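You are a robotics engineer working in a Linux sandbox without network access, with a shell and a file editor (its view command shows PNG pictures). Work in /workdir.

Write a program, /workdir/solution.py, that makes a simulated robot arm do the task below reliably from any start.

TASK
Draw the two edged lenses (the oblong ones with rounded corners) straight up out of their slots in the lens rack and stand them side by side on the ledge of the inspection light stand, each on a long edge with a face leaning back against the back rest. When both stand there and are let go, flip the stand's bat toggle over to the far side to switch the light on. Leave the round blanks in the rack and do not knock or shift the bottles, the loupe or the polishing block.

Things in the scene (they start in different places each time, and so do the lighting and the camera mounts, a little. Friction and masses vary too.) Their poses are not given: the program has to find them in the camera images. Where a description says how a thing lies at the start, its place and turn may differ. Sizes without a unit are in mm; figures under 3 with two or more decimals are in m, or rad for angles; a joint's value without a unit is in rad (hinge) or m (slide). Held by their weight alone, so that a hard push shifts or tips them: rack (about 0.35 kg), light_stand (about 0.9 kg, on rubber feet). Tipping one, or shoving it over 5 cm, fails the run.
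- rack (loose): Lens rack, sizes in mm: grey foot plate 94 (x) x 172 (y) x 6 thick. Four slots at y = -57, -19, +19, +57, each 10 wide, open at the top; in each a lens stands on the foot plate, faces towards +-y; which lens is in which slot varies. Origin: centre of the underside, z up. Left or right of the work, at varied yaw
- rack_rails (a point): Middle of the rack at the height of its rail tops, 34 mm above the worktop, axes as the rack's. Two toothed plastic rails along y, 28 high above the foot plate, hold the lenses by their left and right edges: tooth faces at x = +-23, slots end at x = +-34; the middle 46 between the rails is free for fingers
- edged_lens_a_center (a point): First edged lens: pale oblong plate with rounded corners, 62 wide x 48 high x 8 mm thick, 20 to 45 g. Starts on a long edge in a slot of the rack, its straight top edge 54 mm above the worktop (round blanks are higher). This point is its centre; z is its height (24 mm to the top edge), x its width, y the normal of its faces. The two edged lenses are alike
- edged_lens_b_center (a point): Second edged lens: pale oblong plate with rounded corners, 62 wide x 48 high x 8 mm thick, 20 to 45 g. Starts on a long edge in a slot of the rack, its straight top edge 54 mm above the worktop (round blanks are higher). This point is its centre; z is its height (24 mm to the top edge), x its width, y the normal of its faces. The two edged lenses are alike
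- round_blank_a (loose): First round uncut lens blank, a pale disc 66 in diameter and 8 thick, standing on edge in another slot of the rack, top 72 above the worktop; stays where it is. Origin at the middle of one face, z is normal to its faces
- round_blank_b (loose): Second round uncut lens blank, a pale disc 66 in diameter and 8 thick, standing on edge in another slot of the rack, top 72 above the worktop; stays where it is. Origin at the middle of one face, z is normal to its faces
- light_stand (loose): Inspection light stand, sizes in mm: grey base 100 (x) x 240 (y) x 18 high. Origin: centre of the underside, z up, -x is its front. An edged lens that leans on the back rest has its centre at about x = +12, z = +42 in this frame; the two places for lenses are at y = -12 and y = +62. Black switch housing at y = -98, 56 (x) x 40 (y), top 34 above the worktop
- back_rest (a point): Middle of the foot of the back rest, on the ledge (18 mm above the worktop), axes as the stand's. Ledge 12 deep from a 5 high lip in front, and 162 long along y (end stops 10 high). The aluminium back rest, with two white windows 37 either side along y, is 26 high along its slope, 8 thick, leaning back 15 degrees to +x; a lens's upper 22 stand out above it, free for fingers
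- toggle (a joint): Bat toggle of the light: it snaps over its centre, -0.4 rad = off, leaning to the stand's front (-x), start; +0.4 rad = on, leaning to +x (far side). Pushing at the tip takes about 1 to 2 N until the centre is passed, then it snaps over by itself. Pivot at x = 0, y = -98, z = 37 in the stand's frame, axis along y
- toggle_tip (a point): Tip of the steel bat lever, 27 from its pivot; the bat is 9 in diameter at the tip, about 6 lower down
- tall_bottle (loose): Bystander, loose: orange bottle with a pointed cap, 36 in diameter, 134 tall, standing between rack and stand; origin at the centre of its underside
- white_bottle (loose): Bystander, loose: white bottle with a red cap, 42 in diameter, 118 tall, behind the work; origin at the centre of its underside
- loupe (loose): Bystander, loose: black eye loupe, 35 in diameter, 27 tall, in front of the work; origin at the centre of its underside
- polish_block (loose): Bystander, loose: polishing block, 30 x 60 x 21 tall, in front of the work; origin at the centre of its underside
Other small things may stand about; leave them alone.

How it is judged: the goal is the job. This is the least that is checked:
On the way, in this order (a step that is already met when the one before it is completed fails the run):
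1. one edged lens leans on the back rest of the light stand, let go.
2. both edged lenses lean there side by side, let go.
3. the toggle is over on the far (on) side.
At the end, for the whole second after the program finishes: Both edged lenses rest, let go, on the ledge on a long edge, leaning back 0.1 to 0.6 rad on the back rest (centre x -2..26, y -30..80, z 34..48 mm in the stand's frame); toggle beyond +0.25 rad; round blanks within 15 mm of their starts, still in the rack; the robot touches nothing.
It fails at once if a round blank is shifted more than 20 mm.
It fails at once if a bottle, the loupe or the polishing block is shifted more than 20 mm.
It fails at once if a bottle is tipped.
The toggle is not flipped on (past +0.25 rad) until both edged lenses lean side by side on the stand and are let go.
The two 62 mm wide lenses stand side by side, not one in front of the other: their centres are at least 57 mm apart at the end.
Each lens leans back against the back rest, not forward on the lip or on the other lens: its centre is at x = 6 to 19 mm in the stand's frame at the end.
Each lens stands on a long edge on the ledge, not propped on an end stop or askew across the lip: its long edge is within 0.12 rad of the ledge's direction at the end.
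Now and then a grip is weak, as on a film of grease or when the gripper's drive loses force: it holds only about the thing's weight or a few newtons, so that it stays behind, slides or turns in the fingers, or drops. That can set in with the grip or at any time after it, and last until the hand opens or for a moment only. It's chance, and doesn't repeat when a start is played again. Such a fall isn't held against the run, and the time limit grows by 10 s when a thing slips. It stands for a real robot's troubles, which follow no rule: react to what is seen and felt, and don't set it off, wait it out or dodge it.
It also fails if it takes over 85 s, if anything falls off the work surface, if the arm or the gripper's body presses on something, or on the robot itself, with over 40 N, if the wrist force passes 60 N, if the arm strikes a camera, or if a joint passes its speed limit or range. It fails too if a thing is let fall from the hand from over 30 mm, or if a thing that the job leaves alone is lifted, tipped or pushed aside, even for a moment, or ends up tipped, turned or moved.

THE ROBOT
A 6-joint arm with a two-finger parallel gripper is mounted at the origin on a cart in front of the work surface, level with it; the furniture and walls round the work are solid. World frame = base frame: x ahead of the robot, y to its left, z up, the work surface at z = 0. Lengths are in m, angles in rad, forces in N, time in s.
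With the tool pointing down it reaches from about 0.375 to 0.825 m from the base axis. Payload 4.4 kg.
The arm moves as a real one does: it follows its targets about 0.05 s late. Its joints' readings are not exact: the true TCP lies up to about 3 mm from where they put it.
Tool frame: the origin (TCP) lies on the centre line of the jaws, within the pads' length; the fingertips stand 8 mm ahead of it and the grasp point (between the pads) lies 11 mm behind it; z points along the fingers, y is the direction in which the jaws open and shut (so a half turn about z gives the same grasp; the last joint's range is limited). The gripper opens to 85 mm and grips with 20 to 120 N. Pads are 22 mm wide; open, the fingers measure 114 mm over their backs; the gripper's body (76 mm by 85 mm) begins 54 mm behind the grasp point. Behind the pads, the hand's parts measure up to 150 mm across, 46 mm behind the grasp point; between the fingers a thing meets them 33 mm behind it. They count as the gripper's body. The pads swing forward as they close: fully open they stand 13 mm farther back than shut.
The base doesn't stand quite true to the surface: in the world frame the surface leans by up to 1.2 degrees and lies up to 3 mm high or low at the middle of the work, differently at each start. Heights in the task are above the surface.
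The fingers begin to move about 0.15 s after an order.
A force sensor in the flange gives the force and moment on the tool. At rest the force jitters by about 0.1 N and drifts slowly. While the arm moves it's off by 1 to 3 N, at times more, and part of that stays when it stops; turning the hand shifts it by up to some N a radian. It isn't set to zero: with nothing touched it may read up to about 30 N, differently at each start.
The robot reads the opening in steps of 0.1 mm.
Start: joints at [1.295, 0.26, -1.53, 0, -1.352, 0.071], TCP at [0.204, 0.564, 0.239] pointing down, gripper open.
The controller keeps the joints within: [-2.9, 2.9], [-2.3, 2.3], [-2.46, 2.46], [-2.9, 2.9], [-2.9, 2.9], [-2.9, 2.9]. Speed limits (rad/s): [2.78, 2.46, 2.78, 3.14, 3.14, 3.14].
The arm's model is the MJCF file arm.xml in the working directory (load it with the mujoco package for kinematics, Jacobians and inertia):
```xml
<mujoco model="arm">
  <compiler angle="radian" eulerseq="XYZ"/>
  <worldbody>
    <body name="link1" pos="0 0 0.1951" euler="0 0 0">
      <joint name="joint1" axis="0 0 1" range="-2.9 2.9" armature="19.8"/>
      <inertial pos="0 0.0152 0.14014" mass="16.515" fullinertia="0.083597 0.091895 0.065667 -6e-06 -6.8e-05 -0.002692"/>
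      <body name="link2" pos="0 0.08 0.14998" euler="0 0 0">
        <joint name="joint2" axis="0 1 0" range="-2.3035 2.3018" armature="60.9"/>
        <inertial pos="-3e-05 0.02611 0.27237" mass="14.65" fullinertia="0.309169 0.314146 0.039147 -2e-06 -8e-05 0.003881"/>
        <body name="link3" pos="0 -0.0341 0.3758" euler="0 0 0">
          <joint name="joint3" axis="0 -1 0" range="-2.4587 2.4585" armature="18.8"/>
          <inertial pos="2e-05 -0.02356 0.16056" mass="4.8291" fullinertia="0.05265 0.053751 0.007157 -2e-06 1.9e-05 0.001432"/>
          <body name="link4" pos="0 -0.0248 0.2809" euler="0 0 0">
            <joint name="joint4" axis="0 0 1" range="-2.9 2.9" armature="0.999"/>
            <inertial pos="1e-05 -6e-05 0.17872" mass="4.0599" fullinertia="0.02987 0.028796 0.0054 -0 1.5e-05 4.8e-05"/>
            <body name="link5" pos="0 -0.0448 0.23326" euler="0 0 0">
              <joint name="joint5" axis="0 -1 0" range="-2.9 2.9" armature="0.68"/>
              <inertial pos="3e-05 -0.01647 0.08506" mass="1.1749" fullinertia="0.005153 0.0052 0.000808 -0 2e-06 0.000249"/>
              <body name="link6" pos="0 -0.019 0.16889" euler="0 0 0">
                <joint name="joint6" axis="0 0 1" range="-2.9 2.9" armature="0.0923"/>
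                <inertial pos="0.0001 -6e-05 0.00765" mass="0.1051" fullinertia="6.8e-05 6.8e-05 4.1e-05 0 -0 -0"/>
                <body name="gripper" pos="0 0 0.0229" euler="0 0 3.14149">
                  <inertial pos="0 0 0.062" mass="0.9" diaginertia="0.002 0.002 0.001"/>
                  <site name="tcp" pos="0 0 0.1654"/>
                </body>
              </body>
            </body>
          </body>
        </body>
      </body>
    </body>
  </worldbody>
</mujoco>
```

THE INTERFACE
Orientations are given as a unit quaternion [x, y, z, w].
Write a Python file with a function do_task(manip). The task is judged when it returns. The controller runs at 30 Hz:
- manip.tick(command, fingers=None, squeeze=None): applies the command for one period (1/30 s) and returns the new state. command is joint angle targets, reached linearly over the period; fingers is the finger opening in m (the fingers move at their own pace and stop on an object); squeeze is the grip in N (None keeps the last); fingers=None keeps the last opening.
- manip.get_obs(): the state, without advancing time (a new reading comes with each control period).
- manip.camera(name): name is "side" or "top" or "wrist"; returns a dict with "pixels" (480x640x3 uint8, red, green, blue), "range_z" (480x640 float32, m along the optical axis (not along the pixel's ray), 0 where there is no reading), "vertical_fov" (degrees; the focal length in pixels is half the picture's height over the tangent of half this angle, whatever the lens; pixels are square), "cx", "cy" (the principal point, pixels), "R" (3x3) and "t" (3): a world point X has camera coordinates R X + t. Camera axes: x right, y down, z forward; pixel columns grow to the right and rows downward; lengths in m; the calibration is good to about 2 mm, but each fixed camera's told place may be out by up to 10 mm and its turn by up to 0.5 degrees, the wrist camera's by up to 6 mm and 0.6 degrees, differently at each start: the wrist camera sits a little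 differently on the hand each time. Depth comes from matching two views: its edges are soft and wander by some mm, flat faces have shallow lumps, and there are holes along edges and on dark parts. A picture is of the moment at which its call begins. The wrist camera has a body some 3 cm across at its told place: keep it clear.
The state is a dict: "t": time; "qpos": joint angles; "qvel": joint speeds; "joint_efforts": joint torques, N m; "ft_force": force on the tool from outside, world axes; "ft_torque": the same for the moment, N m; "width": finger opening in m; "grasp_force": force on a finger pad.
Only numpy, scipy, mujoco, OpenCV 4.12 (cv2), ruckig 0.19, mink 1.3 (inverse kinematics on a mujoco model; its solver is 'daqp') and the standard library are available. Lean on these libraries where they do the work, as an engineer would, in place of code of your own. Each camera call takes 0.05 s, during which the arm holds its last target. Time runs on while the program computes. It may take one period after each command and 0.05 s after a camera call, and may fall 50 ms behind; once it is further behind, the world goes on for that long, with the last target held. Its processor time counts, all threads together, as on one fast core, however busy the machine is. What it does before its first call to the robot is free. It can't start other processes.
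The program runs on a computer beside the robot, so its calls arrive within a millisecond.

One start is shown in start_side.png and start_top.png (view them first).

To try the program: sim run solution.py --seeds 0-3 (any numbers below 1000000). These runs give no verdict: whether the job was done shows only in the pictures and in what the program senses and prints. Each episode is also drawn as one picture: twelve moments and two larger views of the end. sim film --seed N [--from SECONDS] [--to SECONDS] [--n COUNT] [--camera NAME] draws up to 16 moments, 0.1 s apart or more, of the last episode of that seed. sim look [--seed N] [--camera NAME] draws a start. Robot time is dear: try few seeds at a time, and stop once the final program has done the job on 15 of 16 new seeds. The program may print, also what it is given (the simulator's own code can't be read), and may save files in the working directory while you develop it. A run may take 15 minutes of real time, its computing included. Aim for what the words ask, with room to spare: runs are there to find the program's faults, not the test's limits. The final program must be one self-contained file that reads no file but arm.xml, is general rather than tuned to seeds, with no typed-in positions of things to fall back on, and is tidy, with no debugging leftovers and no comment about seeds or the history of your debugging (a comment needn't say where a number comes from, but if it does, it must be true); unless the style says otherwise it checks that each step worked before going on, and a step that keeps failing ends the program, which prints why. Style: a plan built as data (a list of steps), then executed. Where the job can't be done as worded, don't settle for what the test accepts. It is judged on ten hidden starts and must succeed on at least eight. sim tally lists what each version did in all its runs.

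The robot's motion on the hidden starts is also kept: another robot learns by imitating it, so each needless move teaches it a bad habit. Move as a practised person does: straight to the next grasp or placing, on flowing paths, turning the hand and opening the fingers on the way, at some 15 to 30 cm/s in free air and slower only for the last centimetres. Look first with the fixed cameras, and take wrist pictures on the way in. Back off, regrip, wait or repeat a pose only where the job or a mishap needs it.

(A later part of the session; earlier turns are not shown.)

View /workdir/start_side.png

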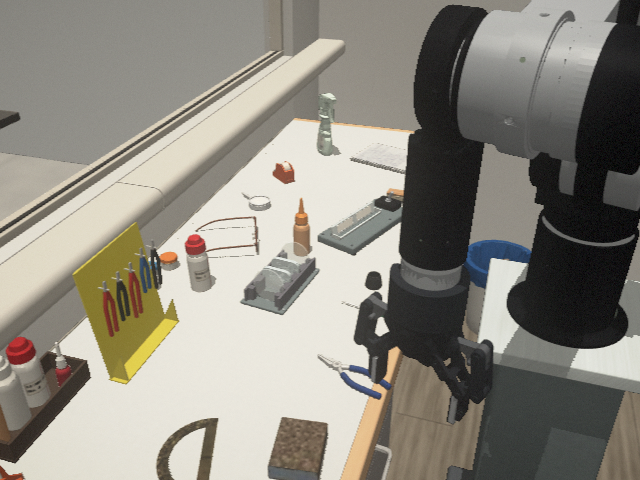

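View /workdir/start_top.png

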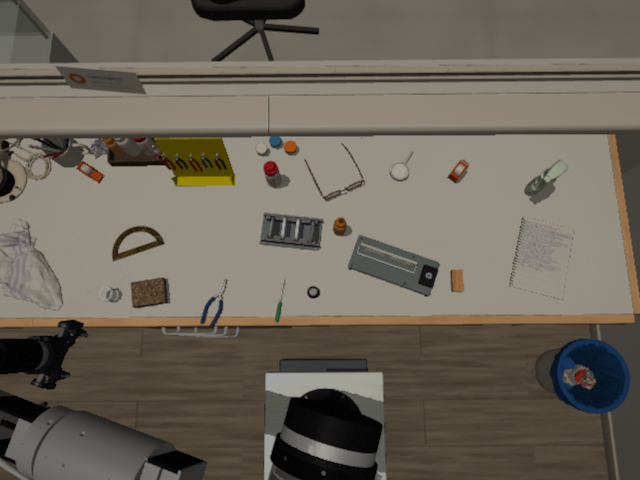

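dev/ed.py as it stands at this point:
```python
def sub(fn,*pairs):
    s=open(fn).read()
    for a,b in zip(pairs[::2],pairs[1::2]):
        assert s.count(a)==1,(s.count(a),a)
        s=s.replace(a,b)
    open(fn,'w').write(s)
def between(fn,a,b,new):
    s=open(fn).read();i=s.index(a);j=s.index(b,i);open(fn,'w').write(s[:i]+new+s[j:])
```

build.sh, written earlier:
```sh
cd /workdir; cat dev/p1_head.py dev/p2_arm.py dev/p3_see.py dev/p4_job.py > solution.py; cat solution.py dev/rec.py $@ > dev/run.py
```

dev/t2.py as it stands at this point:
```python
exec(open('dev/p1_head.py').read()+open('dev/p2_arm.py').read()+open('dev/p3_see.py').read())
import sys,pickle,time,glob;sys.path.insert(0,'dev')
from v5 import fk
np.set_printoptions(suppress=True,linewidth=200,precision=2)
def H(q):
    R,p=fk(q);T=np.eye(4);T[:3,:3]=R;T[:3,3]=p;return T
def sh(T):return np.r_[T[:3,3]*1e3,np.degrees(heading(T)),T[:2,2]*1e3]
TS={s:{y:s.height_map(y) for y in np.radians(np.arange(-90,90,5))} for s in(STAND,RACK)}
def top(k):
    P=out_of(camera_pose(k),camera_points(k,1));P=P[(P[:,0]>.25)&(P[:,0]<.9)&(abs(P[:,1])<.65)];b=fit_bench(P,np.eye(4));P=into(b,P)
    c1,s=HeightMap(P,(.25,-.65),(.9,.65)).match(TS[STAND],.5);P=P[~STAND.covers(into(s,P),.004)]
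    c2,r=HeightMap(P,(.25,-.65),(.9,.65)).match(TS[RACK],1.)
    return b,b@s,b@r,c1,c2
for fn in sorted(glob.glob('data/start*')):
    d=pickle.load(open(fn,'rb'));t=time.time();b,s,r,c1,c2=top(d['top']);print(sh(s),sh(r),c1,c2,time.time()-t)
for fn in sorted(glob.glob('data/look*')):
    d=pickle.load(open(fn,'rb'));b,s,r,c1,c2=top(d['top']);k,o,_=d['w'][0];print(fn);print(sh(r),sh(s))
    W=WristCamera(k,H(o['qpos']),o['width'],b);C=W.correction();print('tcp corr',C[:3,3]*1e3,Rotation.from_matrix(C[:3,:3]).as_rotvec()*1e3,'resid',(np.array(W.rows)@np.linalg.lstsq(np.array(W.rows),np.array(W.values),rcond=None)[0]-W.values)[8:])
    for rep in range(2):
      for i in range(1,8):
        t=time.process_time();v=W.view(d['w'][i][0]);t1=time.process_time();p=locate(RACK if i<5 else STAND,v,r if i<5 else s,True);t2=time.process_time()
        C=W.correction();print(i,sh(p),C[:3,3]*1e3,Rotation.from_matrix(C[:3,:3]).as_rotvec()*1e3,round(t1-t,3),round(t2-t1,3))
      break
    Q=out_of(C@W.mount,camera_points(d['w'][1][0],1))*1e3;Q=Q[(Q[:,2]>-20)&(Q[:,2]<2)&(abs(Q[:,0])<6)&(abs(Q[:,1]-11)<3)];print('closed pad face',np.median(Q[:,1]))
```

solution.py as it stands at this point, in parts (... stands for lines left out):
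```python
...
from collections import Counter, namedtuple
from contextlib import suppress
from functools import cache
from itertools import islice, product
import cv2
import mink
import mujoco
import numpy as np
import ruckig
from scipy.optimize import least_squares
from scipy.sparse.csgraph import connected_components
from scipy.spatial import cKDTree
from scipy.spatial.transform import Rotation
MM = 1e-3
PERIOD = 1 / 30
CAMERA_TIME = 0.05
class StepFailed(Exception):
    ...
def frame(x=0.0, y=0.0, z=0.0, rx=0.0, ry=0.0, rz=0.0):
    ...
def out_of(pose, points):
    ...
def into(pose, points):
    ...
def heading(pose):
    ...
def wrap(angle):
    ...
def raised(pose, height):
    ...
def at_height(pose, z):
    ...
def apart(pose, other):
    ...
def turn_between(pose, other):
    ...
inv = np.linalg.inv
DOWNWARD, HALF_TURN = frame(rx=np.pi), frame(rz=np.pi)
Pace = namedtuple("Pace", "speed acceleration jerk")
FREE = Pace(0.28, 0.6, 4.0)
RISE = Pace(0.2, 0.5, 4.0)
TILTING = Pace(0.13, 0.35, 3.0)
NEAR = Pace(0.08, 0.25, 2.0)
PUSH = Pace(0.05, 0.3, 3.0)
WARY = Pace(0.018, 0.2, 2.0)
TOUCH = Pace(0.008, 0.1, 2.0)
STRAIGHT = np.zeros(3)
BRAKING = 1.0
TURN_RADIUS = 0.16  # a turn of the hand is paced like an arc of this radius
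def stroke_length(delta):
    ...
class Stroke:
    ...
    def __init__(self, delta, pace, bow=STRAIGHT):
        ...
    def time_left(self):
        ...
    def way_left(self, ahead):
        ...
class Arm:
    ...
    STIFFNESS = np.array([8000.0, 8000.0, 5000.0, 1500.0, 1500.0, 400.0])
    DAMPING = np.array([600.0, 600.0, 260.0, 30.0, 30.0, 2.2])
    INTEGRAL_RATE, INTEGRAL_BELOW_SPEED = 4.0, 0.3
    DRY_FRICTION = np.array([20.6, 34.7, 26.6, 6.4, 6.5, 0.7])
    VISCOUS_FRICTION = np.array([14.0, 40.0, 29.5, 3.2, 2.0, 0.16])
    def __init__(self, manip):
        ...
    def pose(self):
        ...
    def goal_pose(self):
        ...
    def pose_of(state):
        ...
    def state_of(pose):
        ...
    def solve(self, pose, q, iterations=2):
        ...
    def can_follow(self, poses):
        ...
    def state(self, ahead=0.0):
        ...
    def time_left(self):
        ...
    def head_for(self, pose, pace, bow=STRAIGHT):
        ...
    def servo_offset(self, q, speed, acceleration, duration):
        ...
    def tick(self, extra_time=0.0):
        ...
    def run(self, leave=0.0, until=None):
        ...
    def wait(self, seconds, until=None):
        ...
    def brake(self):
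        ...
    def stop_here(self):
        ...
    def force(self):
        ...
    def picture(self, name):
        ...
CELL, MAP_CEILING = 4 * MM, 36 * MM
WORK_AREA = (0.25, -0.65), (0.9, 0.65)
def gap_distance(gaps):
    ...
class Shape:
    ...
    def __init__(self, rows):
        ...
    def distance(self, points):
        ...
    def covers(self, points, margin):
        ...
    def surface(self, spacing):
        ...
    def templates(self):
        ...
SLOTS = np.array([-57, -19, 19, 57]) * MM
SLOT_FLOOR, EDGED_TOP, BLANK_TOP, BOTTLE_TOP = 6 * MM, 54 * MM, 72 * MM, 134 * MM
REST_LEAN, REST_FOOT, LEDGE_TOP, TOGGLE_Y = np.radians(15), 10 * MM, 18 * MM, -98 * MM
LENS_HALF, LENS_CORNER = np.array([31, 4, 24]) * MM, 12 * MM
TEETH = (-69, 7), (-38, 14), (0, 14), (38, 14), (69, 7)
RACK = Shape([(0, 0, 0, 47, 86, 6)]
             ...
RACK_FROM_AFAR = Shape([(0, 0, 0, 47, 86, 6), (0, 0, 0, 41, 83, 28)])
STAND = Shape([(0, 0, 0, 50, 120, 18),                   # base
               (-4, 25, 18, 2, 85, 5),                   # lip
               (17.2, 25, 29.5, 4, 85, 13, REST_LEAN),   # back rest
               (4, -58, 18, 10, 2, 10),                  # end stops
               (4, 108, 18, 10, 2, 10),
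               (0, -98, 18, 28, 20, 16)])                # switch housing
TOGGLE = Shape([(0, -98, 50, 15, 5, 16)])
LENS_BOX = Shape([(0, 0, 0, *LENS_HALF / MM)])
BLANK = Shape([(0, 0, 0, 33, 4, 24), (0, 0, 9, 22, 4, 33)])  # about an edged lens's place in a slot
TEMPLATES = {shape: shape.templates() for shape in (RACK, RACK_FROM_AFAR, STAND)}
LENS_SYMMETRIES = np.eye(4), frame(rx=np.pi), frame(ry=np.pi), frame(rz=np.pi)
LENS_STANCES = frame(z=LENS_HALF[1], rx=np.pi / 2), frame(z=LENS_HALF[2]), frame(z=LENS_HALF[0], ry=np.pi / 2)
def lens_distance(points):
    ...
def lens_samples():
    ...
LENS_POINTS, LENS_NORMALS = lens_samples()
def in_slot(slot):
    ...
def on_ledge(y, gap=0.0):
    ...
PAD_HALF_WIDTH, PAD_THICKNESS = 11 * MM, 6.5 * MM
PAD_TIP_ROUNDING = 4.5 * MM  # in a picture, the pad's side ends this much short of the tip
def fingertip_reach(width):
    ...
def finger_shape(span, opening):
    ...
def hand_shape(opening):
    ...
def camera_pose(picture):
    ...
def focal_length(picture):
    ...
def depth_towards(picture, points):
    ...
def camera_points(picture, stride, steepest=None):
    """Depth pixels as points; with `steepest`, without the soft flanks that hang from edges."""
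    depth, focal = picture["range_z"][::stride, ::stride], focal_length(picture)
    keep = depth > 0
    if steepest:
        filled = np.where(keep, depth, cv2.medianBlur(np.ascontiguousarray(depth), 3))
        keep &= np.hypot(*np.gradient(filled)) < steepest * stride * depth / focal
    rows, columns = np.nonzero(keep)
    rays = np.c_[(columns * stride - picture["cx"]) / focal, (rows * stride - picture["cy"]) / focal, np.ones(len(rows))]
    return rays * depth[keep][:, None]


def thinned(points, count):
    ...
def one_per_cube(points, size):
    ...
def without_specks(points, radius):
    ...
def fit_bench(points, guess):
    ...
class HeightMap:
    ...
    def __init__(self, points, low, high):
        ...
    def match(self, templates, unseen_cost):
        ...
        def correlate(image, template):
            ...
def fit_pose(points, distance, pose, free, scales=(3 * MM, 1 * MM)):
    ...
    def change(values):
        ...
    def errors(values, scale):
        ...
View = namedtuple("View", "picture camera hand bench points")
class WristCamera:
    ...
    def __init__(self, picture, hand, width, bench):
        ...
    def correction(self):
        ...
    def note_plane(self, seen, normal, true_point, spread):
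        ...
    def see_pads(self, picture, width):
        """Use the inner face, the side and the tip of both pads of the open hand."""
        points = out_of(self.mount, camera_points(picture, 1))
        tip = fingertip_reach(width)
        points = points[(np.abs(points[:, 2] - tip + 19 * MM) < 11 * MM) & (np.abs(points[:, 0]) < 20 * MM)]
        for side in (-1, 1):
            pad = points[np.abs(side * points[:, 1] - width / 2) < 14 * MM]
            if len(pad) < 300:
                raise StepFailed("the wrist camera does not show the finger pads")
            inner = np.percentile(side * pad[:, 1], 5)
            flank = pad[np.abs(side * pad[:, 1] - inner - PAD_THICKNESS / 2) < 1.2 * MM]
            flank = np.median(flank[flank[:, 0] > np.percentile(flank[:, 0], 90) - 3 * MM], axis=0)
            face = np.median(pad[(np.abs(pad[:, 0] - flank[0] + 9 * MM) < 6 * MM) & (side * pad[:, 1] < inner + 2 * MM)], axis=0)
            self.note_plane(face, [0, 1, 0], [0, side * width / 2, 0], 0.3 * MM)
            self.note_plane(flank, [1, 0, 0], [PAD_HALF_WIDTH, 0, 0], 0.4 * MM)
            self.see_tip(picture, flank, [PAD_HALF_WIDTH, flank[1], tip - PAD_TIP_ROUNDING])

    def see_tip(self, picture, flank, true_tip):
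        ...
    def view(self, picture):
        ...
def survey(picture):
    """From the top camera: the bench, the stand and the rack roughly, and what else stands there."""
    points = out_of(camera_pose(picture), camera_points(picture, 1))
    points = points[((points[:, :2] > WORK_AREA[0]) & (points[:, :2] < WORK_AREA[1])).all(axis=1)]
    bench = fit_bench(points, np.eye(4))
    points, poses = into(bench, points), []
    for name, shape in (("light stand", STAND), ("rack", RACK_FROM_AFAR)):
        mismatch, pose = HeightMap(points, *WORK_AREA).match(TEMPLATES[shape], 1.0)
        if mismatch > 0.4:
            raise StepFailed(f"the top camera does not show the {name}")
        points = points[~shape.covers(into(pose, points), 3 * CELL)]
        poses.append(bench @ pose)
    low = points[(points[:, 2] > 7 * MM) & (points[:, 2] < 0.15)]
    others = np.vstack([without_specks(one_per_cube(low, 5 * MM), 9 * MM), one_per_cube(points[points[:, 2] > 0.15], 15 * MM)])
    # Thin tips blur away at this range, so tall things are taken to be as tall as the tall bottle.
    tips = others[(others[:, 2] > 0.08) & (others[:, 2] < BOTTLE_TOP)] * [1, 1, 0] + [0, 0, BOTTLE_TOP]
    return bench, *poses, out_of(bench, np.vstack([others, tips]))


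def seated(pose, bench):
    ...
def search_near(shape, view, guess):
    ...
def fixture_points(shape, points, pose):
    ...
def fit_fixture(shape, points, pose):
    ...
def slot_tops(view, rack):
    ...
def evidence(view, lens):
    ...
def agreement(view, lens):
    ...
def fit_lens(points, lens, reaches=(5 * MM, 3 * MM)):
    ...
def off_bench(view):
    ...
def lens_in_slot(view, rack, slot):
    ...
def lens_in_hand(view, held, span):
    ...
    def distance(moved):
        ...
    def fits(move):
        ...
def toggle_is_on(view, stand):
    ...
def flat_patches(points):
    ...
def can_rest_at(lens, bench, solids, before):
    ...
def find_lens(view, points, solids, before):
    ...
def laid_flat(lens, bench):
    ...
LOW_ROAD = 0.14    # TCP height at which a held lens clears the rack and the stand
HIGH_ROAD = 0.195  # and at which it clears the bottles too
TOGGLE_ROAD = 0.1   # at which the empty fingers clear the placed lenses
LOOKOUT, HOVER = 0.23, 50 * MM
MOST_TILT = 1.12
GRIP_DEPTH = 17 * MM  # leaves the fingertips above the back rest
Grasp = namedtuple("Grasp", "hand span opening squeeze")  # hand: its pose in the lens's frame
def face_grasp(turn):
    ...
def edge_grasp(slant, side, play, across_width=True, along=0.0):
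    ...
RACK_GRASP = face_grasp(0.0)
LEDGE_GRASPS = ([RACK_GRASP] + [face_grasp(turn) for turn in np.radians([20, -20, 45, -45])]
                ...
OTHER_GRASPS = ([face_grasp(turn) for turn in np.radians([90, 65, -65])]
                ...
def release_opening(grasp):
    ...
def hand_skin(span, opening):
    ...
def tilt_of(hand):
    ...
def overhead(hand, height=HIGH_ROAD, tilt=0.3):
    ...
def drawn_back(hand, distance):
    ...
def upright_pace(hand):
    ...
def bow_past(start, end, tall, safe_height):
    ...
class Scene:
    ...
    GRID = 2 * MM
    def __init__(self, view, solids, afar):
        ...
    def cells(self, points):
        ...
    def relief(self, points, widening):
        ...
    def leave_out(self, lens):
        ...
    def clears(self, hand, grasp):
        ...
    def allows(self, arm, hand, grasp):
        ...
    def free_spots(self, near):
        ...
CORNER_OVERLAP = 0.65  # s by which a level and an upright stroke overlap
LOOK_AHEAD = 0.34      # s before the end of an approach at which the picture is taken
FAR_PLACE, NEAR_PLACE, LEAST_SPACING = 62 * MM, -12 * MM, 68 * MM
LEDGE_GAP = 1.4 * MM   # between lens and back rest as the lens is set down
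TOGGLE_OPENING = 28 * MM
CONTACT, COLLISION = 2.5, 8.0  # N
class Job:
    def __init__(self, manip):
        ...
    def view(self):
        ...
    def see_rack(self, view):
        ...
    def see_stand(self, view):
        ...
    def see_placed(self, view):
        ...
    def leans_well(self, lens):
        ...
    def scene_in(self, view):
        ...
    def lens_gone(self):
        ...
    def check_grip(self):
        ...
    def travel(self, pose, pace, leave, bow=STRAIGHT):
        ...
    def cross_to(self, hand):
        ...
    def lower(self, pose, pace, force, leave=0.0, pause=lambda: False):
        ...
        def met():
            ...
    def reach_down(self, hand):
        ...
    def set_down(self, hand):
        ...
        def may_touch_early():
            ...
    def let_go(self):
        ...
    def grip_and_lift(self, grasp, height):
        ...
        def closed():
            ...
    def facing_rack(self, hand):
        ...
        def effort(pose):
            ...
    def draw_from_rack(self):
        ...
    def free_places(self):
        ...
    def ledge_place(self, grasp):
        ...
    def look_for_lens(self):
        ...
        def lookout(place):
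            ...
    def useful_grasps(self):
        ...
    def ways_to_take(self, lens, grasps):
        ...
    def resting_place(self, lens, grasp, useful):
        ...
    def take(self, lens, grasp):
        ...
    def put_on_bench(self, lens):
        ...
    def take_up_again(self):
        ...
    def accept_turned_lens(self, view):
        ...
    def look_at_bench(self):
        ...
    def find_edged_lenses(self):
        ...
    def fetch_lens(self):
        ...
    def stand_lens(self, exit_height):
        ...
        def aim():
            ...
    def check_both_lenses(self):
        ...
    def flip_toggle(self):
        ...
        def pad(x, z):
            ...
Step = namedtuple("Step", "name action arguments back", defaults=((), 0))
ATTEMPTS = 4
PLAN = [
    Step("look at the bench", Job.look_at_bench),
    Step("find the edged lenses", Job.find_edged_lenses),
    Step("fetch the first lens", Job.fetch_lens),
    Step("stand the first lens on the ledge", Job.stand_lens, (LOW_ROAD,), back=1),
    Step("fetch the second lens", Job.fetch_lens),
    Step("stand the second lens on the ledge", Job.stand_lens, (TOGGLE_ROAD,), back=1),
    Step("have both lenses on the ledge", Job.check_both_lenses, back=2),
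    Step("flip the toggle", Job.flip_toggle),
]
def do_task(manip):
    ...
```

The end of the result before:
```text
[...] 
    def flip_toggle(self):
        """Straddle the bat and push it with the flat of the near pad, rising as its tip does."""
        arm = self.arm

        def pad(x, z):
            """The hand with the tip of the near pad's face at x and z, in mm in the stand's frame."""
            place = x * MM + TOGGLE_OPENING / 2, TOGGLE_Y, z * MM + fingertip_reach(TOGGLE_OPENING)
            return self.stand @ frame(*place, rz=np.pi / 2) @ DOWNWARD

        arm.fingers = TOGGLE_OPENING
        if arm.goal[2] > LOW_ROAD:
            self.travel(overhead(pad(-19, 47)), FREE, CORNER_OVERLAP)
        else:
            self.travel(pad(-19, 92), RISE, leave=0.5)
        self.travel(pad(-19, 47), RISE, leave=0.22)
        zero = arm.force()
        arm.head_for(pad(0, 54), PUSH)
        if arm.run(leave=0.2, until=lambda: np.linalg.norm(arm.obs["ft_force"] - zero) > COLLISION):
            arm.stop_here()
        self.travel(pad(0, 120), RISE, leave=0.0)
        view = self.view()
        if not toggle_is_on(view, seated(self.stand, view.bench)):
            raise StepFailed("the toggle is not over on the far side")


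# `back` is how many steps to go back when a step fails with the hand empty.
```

```bash
cd /workdir && sed -n 1398,1440p solution.py; cat dev/x_drop2.py dev/x_drop.py dev/x_par.py; sim tally | tail -30
```

```text


# `back` is how many steps to go back when a step fails with the hand empty.
Step = namedtuple("Step", "name action arguments back", defaults=((), 0))
ATTEMPTS = 4

PLAN = [
    Step("look at the bench", Job.look_at_bench),
    Step("find the edged lenses", Job.find_edged_lenses),
    Step("fetch the first lens", Job.fetch_lens),
    Step("stand the first lens on the ledge", Job.stand_lens, (LOW_ROAD,), back=1),
    Step("fetch the second lens", Job.fetch_lens),
    Step("stand the second lens on the ledge", Job.stand_lens, (TOGGLE_ROAD,), back=1),
    Step("have both lenses on the ledge", Job.check_both_lenses, back=2),
    Step("flip the toggle", Job.flip_toggle),
]


def do_task(manip):
    job, failures, index = Job(manip), Counter(), 0
    while index < len(PLAN):
        step = PLAN[index]
        try:
            step.action(job, *step.arguments)
            index += 1
        except StepFailed as reason:
            failures[index] += 1
            print(f"{job.arm.obs['t']:.1f} s, {step.name}: {reason}")
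            if failures[index] == ATTEMPTS:
                print(f"Giving up: could not {step.name}.")
                job.arm.run()
                return
            if job.held is None:
                index -= step.back
    print("Both lenses stand on the ledge and the toggle is on.")
# fault injection: one drop just above the rack, one on the way down to the ledge
import random as _rn
_S = {'until': -1}
def _inject(s, f):
    j = _J[0]; t = s.o['t']
    if 'rack' not in _S:
        _rn.seed(int(abs(j.rack[0, 3] * 1e6)) + 3); k = _rn.choice((0, 1)); _S['rack'] = (k, _rn.uniform(.05, .085)); _S['stand'] = (1 - k, _rn.uniform(.085, .135)); print('  inject', _S)
    if j.held is not None and j.grasp is RACK_GRASP:
        x = j.arm.state(); p = frame(*x[:3]); n = len(j.placed)
        if _S['rack'][0] == n and apart(p, j.rack) < .07 and x[2] > _S['rack'][1]: _S['rack'] = (9, 0); _S['until'] = t + .15
        if _S['stand'][0] == n and apart(p, j.stand) < .1 and j.arm.goal[2] < .12 and x[2] < _S['stand'][1]: _S['stand'] = (9, 0); _S['until'] = t + .15
        if t < _S['until']: return .0095
    return f
# fault injection: open the fingers for a moment, DELAY seconds after grip number GRIP
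import random as _rn
_S = {'n': 0, 'held': False, 't0': None, 'done': False}
def _inject(s, f):
    j = _J[0]; t = s.o['t']
    if 'k' not in _S:
        _rn.seed(int(abs(j.rack[0, 3] * 1e6)) + SALT); _S['k'] = _rn.choice((1, 2)); _S['d'] = _rn.uniform(*SPAN); print('  inject', _S['k'], round(_S['d'], 2))
    if j.held is not None and not _S['held']:
        _S['n'] += 1
        if _S['n'] == _S['k']: _S['t0'] = t + _S['d']
    _S['held'] = j.held is not None
    if _S['t0'] and _S['t0'] <= t < _S['t0'] + .2 and j.held is not None: return .0095
    return f
SALT=1; SPAN=(0.5,2.6)
version 1, dev/grab.py: 8 runs, on seeds 0-7; peak wrist force 0 N, highest fall 0 mm, largest shift of a thing to be left alone 2 mm
version 2, dev/look.py: 4 runs, on seeds 0-3; peak wrist force 2 N, highest fall 0 mm, largest shift of a thing to be left alone 2 mm
version 3, dev/run.py: 2 runs, on seeds 0-1; peak wrist force 52 N, highest fall 0 mm, largest shift of a thing to be left alone 1 mm
version 4, dev/run.py: 4 runs, on seeds 2-5; peak wrist force 24 N, highest fall 0 mm, largest shift of a thing to be left alone 1 mm
version 5, dev/run.py: 3 runs, on seeds 4-6; peak wrist force 32 N, highest fall 119 mm, largest shift of a thing to be left alone 1 mm
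version 6, dev/run.py: 4 runs, on seeds 7-10; peak wrist force 35 N, highest fall 59 mm, largest shift of a thing to be left alone 1 mm
version 7, dev/run.py: 4 runs, on seeds 11-14; peak wrist force 60 N, highest fall 39 mm, largest shift of a thing to be left alone 2 mm
The program as it stands hasn't run.
```

```bash
cd /workdir && sh dev/build.sh dev/x_drop2.py && sim run dev/run.py --seeds 11-11 2>&1 | tail -40; sim run dev/run.py --seeds 14-14 2>&1 | tail -40
```

```text
seed 11: ran (35.27 s, 0.52 s of it while the program computed)
  peaks (forces smoothed over 0.04 s; joint_speed as a share of its limit): {'wrist_N': 11.58, 'joint_speed': 0.59}
  printed:
      inject {'until': -1, 'rack': (1, 0.07998319093373134), 'stand': (0, 0.09060875117009548)}
    7.4 s, stand the first lens on the ledge: the lens slipped out of the fingers
      [8.97] find_lens [ 466.55 -208.81   23.36] n [-0.15  0.06  0.99] x [ 0.32  0.95 -0.01] 0.94
      [8.97] leans_well False [-19.13  60.68  25.59] lean 1.42 skew 0.037
      [8.97] take span 62 open 74 [ 0.46 -0.21  0.03 -0.01  0.68 -0.33]
      [13.37] lower False touch 0.0 mm above stroke end
      [18.28] lower True touch 6.9 mm above stroke end
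      [19.02] leans_well True [12.22 61.44 42.1 ] lean 0.30 skew 0.005
    23.6 s, stand the second lens on the ledge: the lens slipped out of the fingers
      [30.80] lower True touch 4.2 mm above stroke end
      [31.50] leans_well True [ 12.87 -11.33  42.22] lean 0.34 skew 0.010
    Both lenses stand on the ledge and the toggle is on.
      stalls [(np.float64(9.0), np.float64(0.37))] weak [23.12 23.38] 7.254558429121971
      data/run_16653_2467.pkl
seed 11 drawn, picture: /workdir/pics/film_30_11.png
1 run
             ~~~~~^^^
      File "/workdir/dev/run.py", line 1421, in do_task
        step.action(job, *step.arguments)
        ~~~~~~~~~~~^^^^^^^^^^^^^^^^^^^^^^
      File "/workdir/dev/run.py", line 1342, in stand_lens
        self.cross_to(hand)
        ~~~~~~~~~~~~~^^^^^^
      File "/workdir/dev/run.py", line 1063, in cross_to
        self.travel(overhead(hand, LOW_ROAD), FREE, CORNER_OVERLAP, bow)
        ~~~~~~~~~~~^^^^^^^^^^^^^^^^^^^^^^^^^^^^^^^^^^^^^^^^^^^^^^^^^^^^^
      File "/workdir/dev/run.py", line 1052, in travel
        self.check_grip()
        ~~~~~~~~~~~~~~~^^
      File "/workdir/dev/run.py", line 1046, in check_grip
        self.arm.brake()
        ~~~~~~~~~~~~~~^^
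      File "/workdir/dev/run.py", line 251, in brake
        stroke = Stroke(velocity * seconds, Pace(speed, 2 * speed / seconds, 4 * speed / seconds ** 2))
      File "/workdir/dev/run.py", line 111, in __init__
        ruckig.Ruckig(1).calculate(request, self.profile)
        ~~~~~~~~~~~~~~~~~~~~~~~~~~^^^^^^^^^^^^^^^^^^^^^^^
    ruckig.RuckigError: 
    [ruckig] error in step 1, dof: 0 input: 
    inp.current_position = [0]
    inp.current_velocity = [0]
    inp.current_acceleration = [0]
    inp.target_position = [0.03259387355087894]
    inp.target_velocity = [0]
    inp.target_acceleration = [0]
    inp.max_velocity = [0.1805377344238011]
    inp.max_acceleration = [2]
    inp.max_jerk = [22.15603299092172]
    inp.max_position = [inf]
    inp.min_position = [-inf]
    
    
      stalls [(np.float64(10.6), np.float64(0.21))] weak None 
      data/run_16727_2490.pkl
seed 14 drawn, picture: /workdir/pics/film_31_14.png
1 run
```

```bash
cd /workdir && python - <<'E'
import sys;sys.path.insert(0,'dev')
from ed import *
sub('dev/p2_arm.py', '''        stroke = Stroke(velocity * seconds, Pace(speed, 2 * speed / seconds, 4 * speed / seconds ** 2))
        stroke.time = stroke.profile.duration / 2
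''','''        # Join a stroke that cruises at this speed just as it begins to slow down.
        stroke = Stroke(2 * velocity * seconds, Pace(speed, 3 * speed / seconds, 4 * speed / seconds ** 2))
        stroke.time = stroke.profile.duration - seconds
''')
E
sh dev/build.sh dev/x_drop2.py; cat > /tmp/fz.py <<'E'
import sys; sys.path.insert(0,'/workdir')
from solution import *
rng=np.random.default_rng(0); bad=0
for i in range(200000):
    d=rng.normal(size=6)*10**rng.uniform(-9,0)
    p=[FREE,RISE,TILTING,NEAR,PUSH,WARY,TOUCH][i%7]
    try: s=Stroke(d,p); assert np.isfinite(s.way_left(0)).all()
    except Exception as e: bad+=1; print(stroke_length(d),p) if bad<5 else 0
print('bad',bad); bad=0
for L in np.arange(0,2000)*1e-4:
  for p in [FREE,RISE,TILTING,NEAR,PUSH,WARY,TOUCH]:
    for e in (0,1e-17,-1e-17,3e-17,-3e-17,1e-16):
      try: Stroke(np.r_[0,0,L+e,0,0,0],p)
      except Exception as ex: bad+=1; print(L,p)
print('bad',bad); bad=0; worst=0
for i in range(200000):
    velocity=rng.normal(size=6)*10**rng.uniform(-9,-.3)*(i%50>0)
    speed = max(stroke_length(velocity), 1e-4); seconds = max(speed / BRAKING, PERIOD)
    try:
        s = Stroke(2 * velocity * seconds, Pace(speed, 3 * speed / seconds, 4 * speed / seconds ** 2)); s.time=s.profile.duration-seconds
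        worst=max(worst,np.abs(s.way_left(0)-velocity*seconds/2).max())
    except Exception as e: bad+=1
print('bad',bad,worst)
E
python /tmp/fz.py
```

```text
bad 0
0.006 Pace(speed=0.05, acceleration=0.3, jerk=3.0)
0.006 Pace(speed=0.05, acceleration=0.3, jerk=3.0)
0.027 Pace(speed=0.28, acceleration=0.6, jerk=4.0)
bad 3
bad 0 5.335205288064165e-06
```

```bash
cd /workdir && sim run dev/run.py --seeds 14-14 2>&1 | tail -40
```

```text
seed 14: ran (27.75 s, 0.42 s of it while the program computed)
  peaks (forces smoothed over 0.04 s; joint_speed as a share of its limit): {'wrist_N': 11.06, 'joint_speed': 0.35}
  printed:
      inject {'until': -1, 'rack': (1, 0.05251155898974029), 'stand': (0, 0.13461239263375469)}
    9.2 s, stand the first lens on the ledge: the lens slipped out of the fingers
      [10.53] find_lens [574.42 388.79  39.73] n [-0.88 -0.16  0.44] x [ 0.18 -0.98 -0.02] 0.94
      [10.53] leans_well True [11.82 71.36 41.46] lean 0.47 skew 0.022
    15.7 s, stand the second lens on the ledge: the lens slipped out of the fingers
      [23.28] lower True touch 3.9 mm above stroke end
      [23.98] leans_well True [ 12.26 -11.25  41.32] lean 0.34 skew 0.018
    Both lenses stand on the ledge and the toggle is on.
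      stalls [(np.float64(10.5), np.float64(0.3))] weak None 
      data/run_16884_2550.pkl
seed 14 drawn, picture: /workdir/pics/film_32_14.png
1 run
```

```bash
cd /workdir && sh dev/build.sh && python -m pyflakes solution.py 2>&1 | head; awk 'length>120{print FILENAME": "FNR": "length}' solution.py; python - <<'E'
import ast,re,collections
src=open('/workdir/solution.py').read()
t=ast.parse(src)
names=set()
for n in ast.walk(t):
    if isinstance(n,(ast.FunctionDef,ast.ClassDef)): names.add(n.name)
    if isinstance(n,ast.Name) and isinstance(n.ctx,ast.Store): names.add(n.id)
    if isinstance(n,ast.Attribute) and isinstance(n.ctx,ast.Store): names.add(n.attr)
    if isinstance(n,ast.alias): names.add(n.asname or n.name)
    if isinstance(n,ast.arg): names.add(n.arg)
c=collections.Counter(re.findall(r'\w+',src))
print([n for n in names if c[n]<2])
E
grep -n -i -E "seed|debug|todo|hack" solution.py
```

View /workdir/pics/film_32_14.png

```text
solution.py: 442: 121
solution.py: 574: 129
solution.py: 619: 127
['max_acceleration', 'target_position', 'max_jerk', 'do_task', 'max_velocity']
736:        seeds = thinned(points, 250)
737:        neighbours = points[cKDTree(points).query(seeds, 30)[1]]
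748:            index = index[labels == labels[tree.query(seeds[best])[1]]]
```

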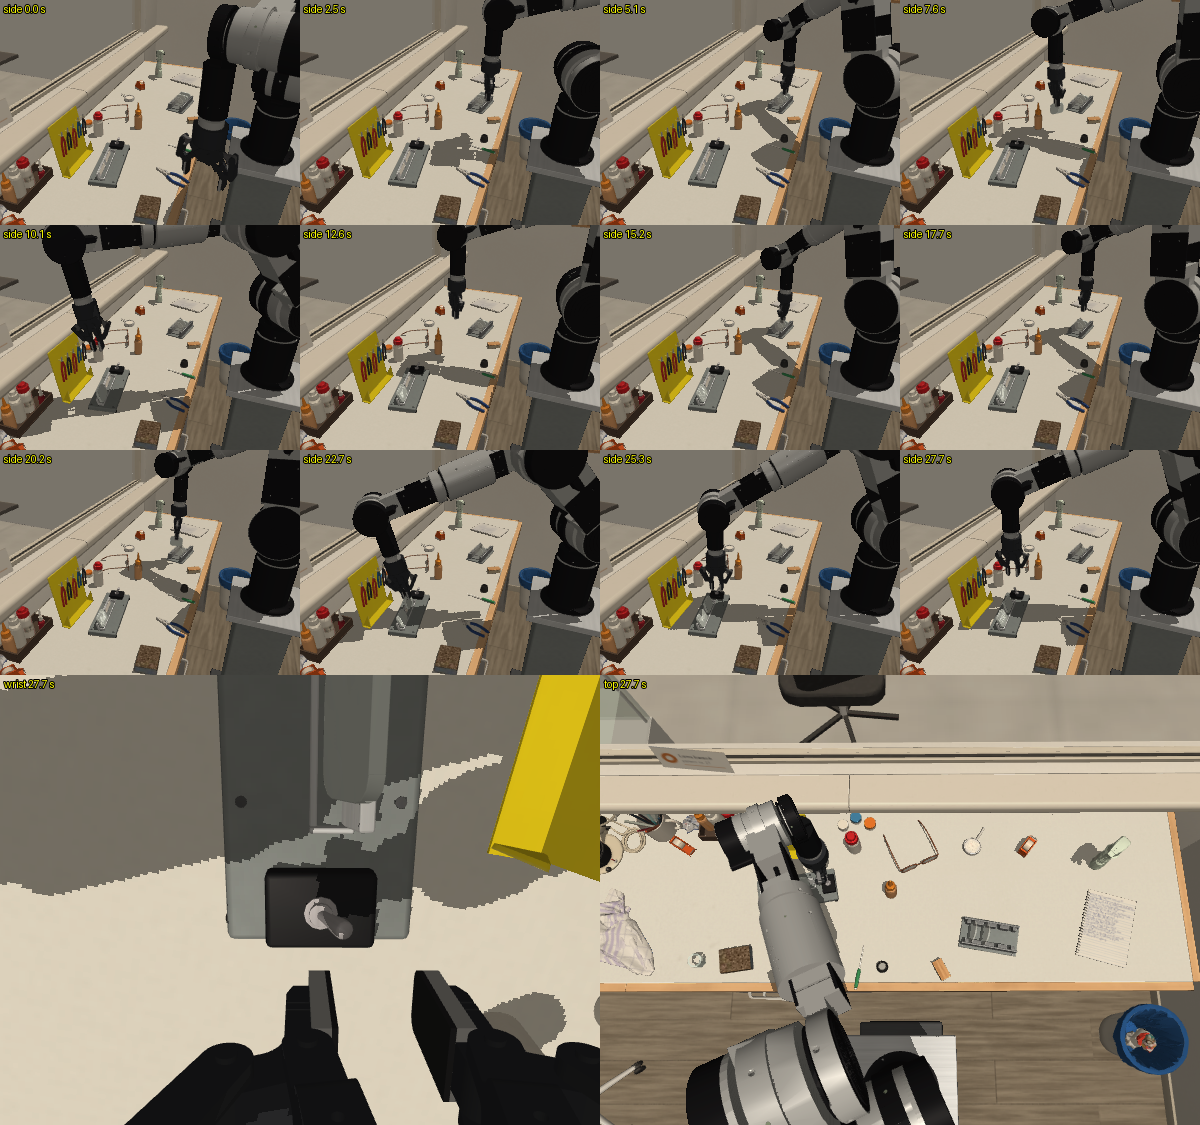

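```bash
cd /workdir && python - <<'E'
import sys;sys.path.insert(0,'dev')
from ed import *
f='dev/p3_see.py'
sub(f,'''    rays = np.c_[(columns * stride - picture["cx"]) / focal, (rows * stride - picture["cy"]) / focal, np.ones(len(rows))]
    return rays * depth[keep][:, None]
''','''    across = (np.c_[columns, rows] * stride - [picture["cx"], picture["cy"]]) / focal
    return np.c_[across, np.ones(len(rows))] * depth[keep][:, None]
''')
sub(f,'''            face = np.median(pad[(np.abs(pad[:, 0] - flank[0] + 9 * MM) < 6 * MM) & (side * pad[:, 1] < inner + 2 * MM)], axis=0)
''','''            on_face = (np.abs(pad[:, 0] - flank[0] + 9 * MM) < 6 * MM) & (side * pad[:, 1] < inner + 2 * MM)
            face = np.median(pad[on_face], axis=0)
''')
sub(f,'''    low = points[(points[:, 2] > 7 * MM) & (points[:, 2] < 0.15)]
    others = np.vstack([without_specks(one_per_cube(low, 5 * MM), 9 * MM), one_per_cube(points[points[:, 2] > 0.15], 15 * MM)])
''','''    low, high = points[(points[:, 2] > 7 * MM) & (points[:, 2] < 0.15)], points[points[:, 2] > 0.15]
    others = np.vstack([without_specks(one_per_cube(low, 5 * MM), 9 * MM), one_per_cube(high, 15 * MM)])
''')
s=open(f).read().replace('seeds','probes'); open(f,'w').write(s)
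E
sh dev/build.sh && awk 'length>120{print FILENAME": "FNR": "length}' solution.py; md5sum solution.py; sim run solution.py --seeds 100-103
```

```text
5b0fee23a56d61ec2e8b2b36a93b9b52  solution.py
seed 100: ran (19.57 s, 0.14 s of it while the program computed)
  peaks (forces smoothed over 0.04 s; joint_speed as a share of its limit): {'wrist_N': 11.53, 'joint_speed': 0.48}
  printed:
    Both lenses stand on the ledge and the toggle is on.
seed 101: ran (20.87 s, 0.1 s of it while the program computed)
  peaks (forces smoothed over 0.04 s; joint_speed as a share of its limit): {'wrist_N': 14.99, 'joint_speed': 0.31}
  printed:
    Both lenses stand on the ledge and the toggle is on.
seed 102: ran (19.11 s, 0.11 s of it while the program computed)
  peaks (forces smoothed over 0.04 s; joint_speed as a share of its limit): {'wrist_N': 8.63, 'joint_speed': 0.45}
  printed:
    Both lenses stand on the ledge and the toggle is on.
seed 103: ran (24.93 s, 0.2 s of it while the program computed)
  peaks (forces smoothed over 0.04 s; joint_speed as a share of its limit): {'wrist_N': 9.61, 'joint_speed': 0.3}
  printed:
    Both lenses stand on the ledge and the toggle is on.
seed 100 drawn, picture: /workdir/pics/film_36_100.png
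seed 101 drawn, picture: /workdir/pics/film_36_101.png
seed 102 drawn, picture: /workdir/pics/film_36_102.png
seed 103 drawn, picture: /workdir/pics/film_36_103.png
4 run
```

View /workdir/pics/film_36_100.png

View /workdir/pics/film_36_103.png

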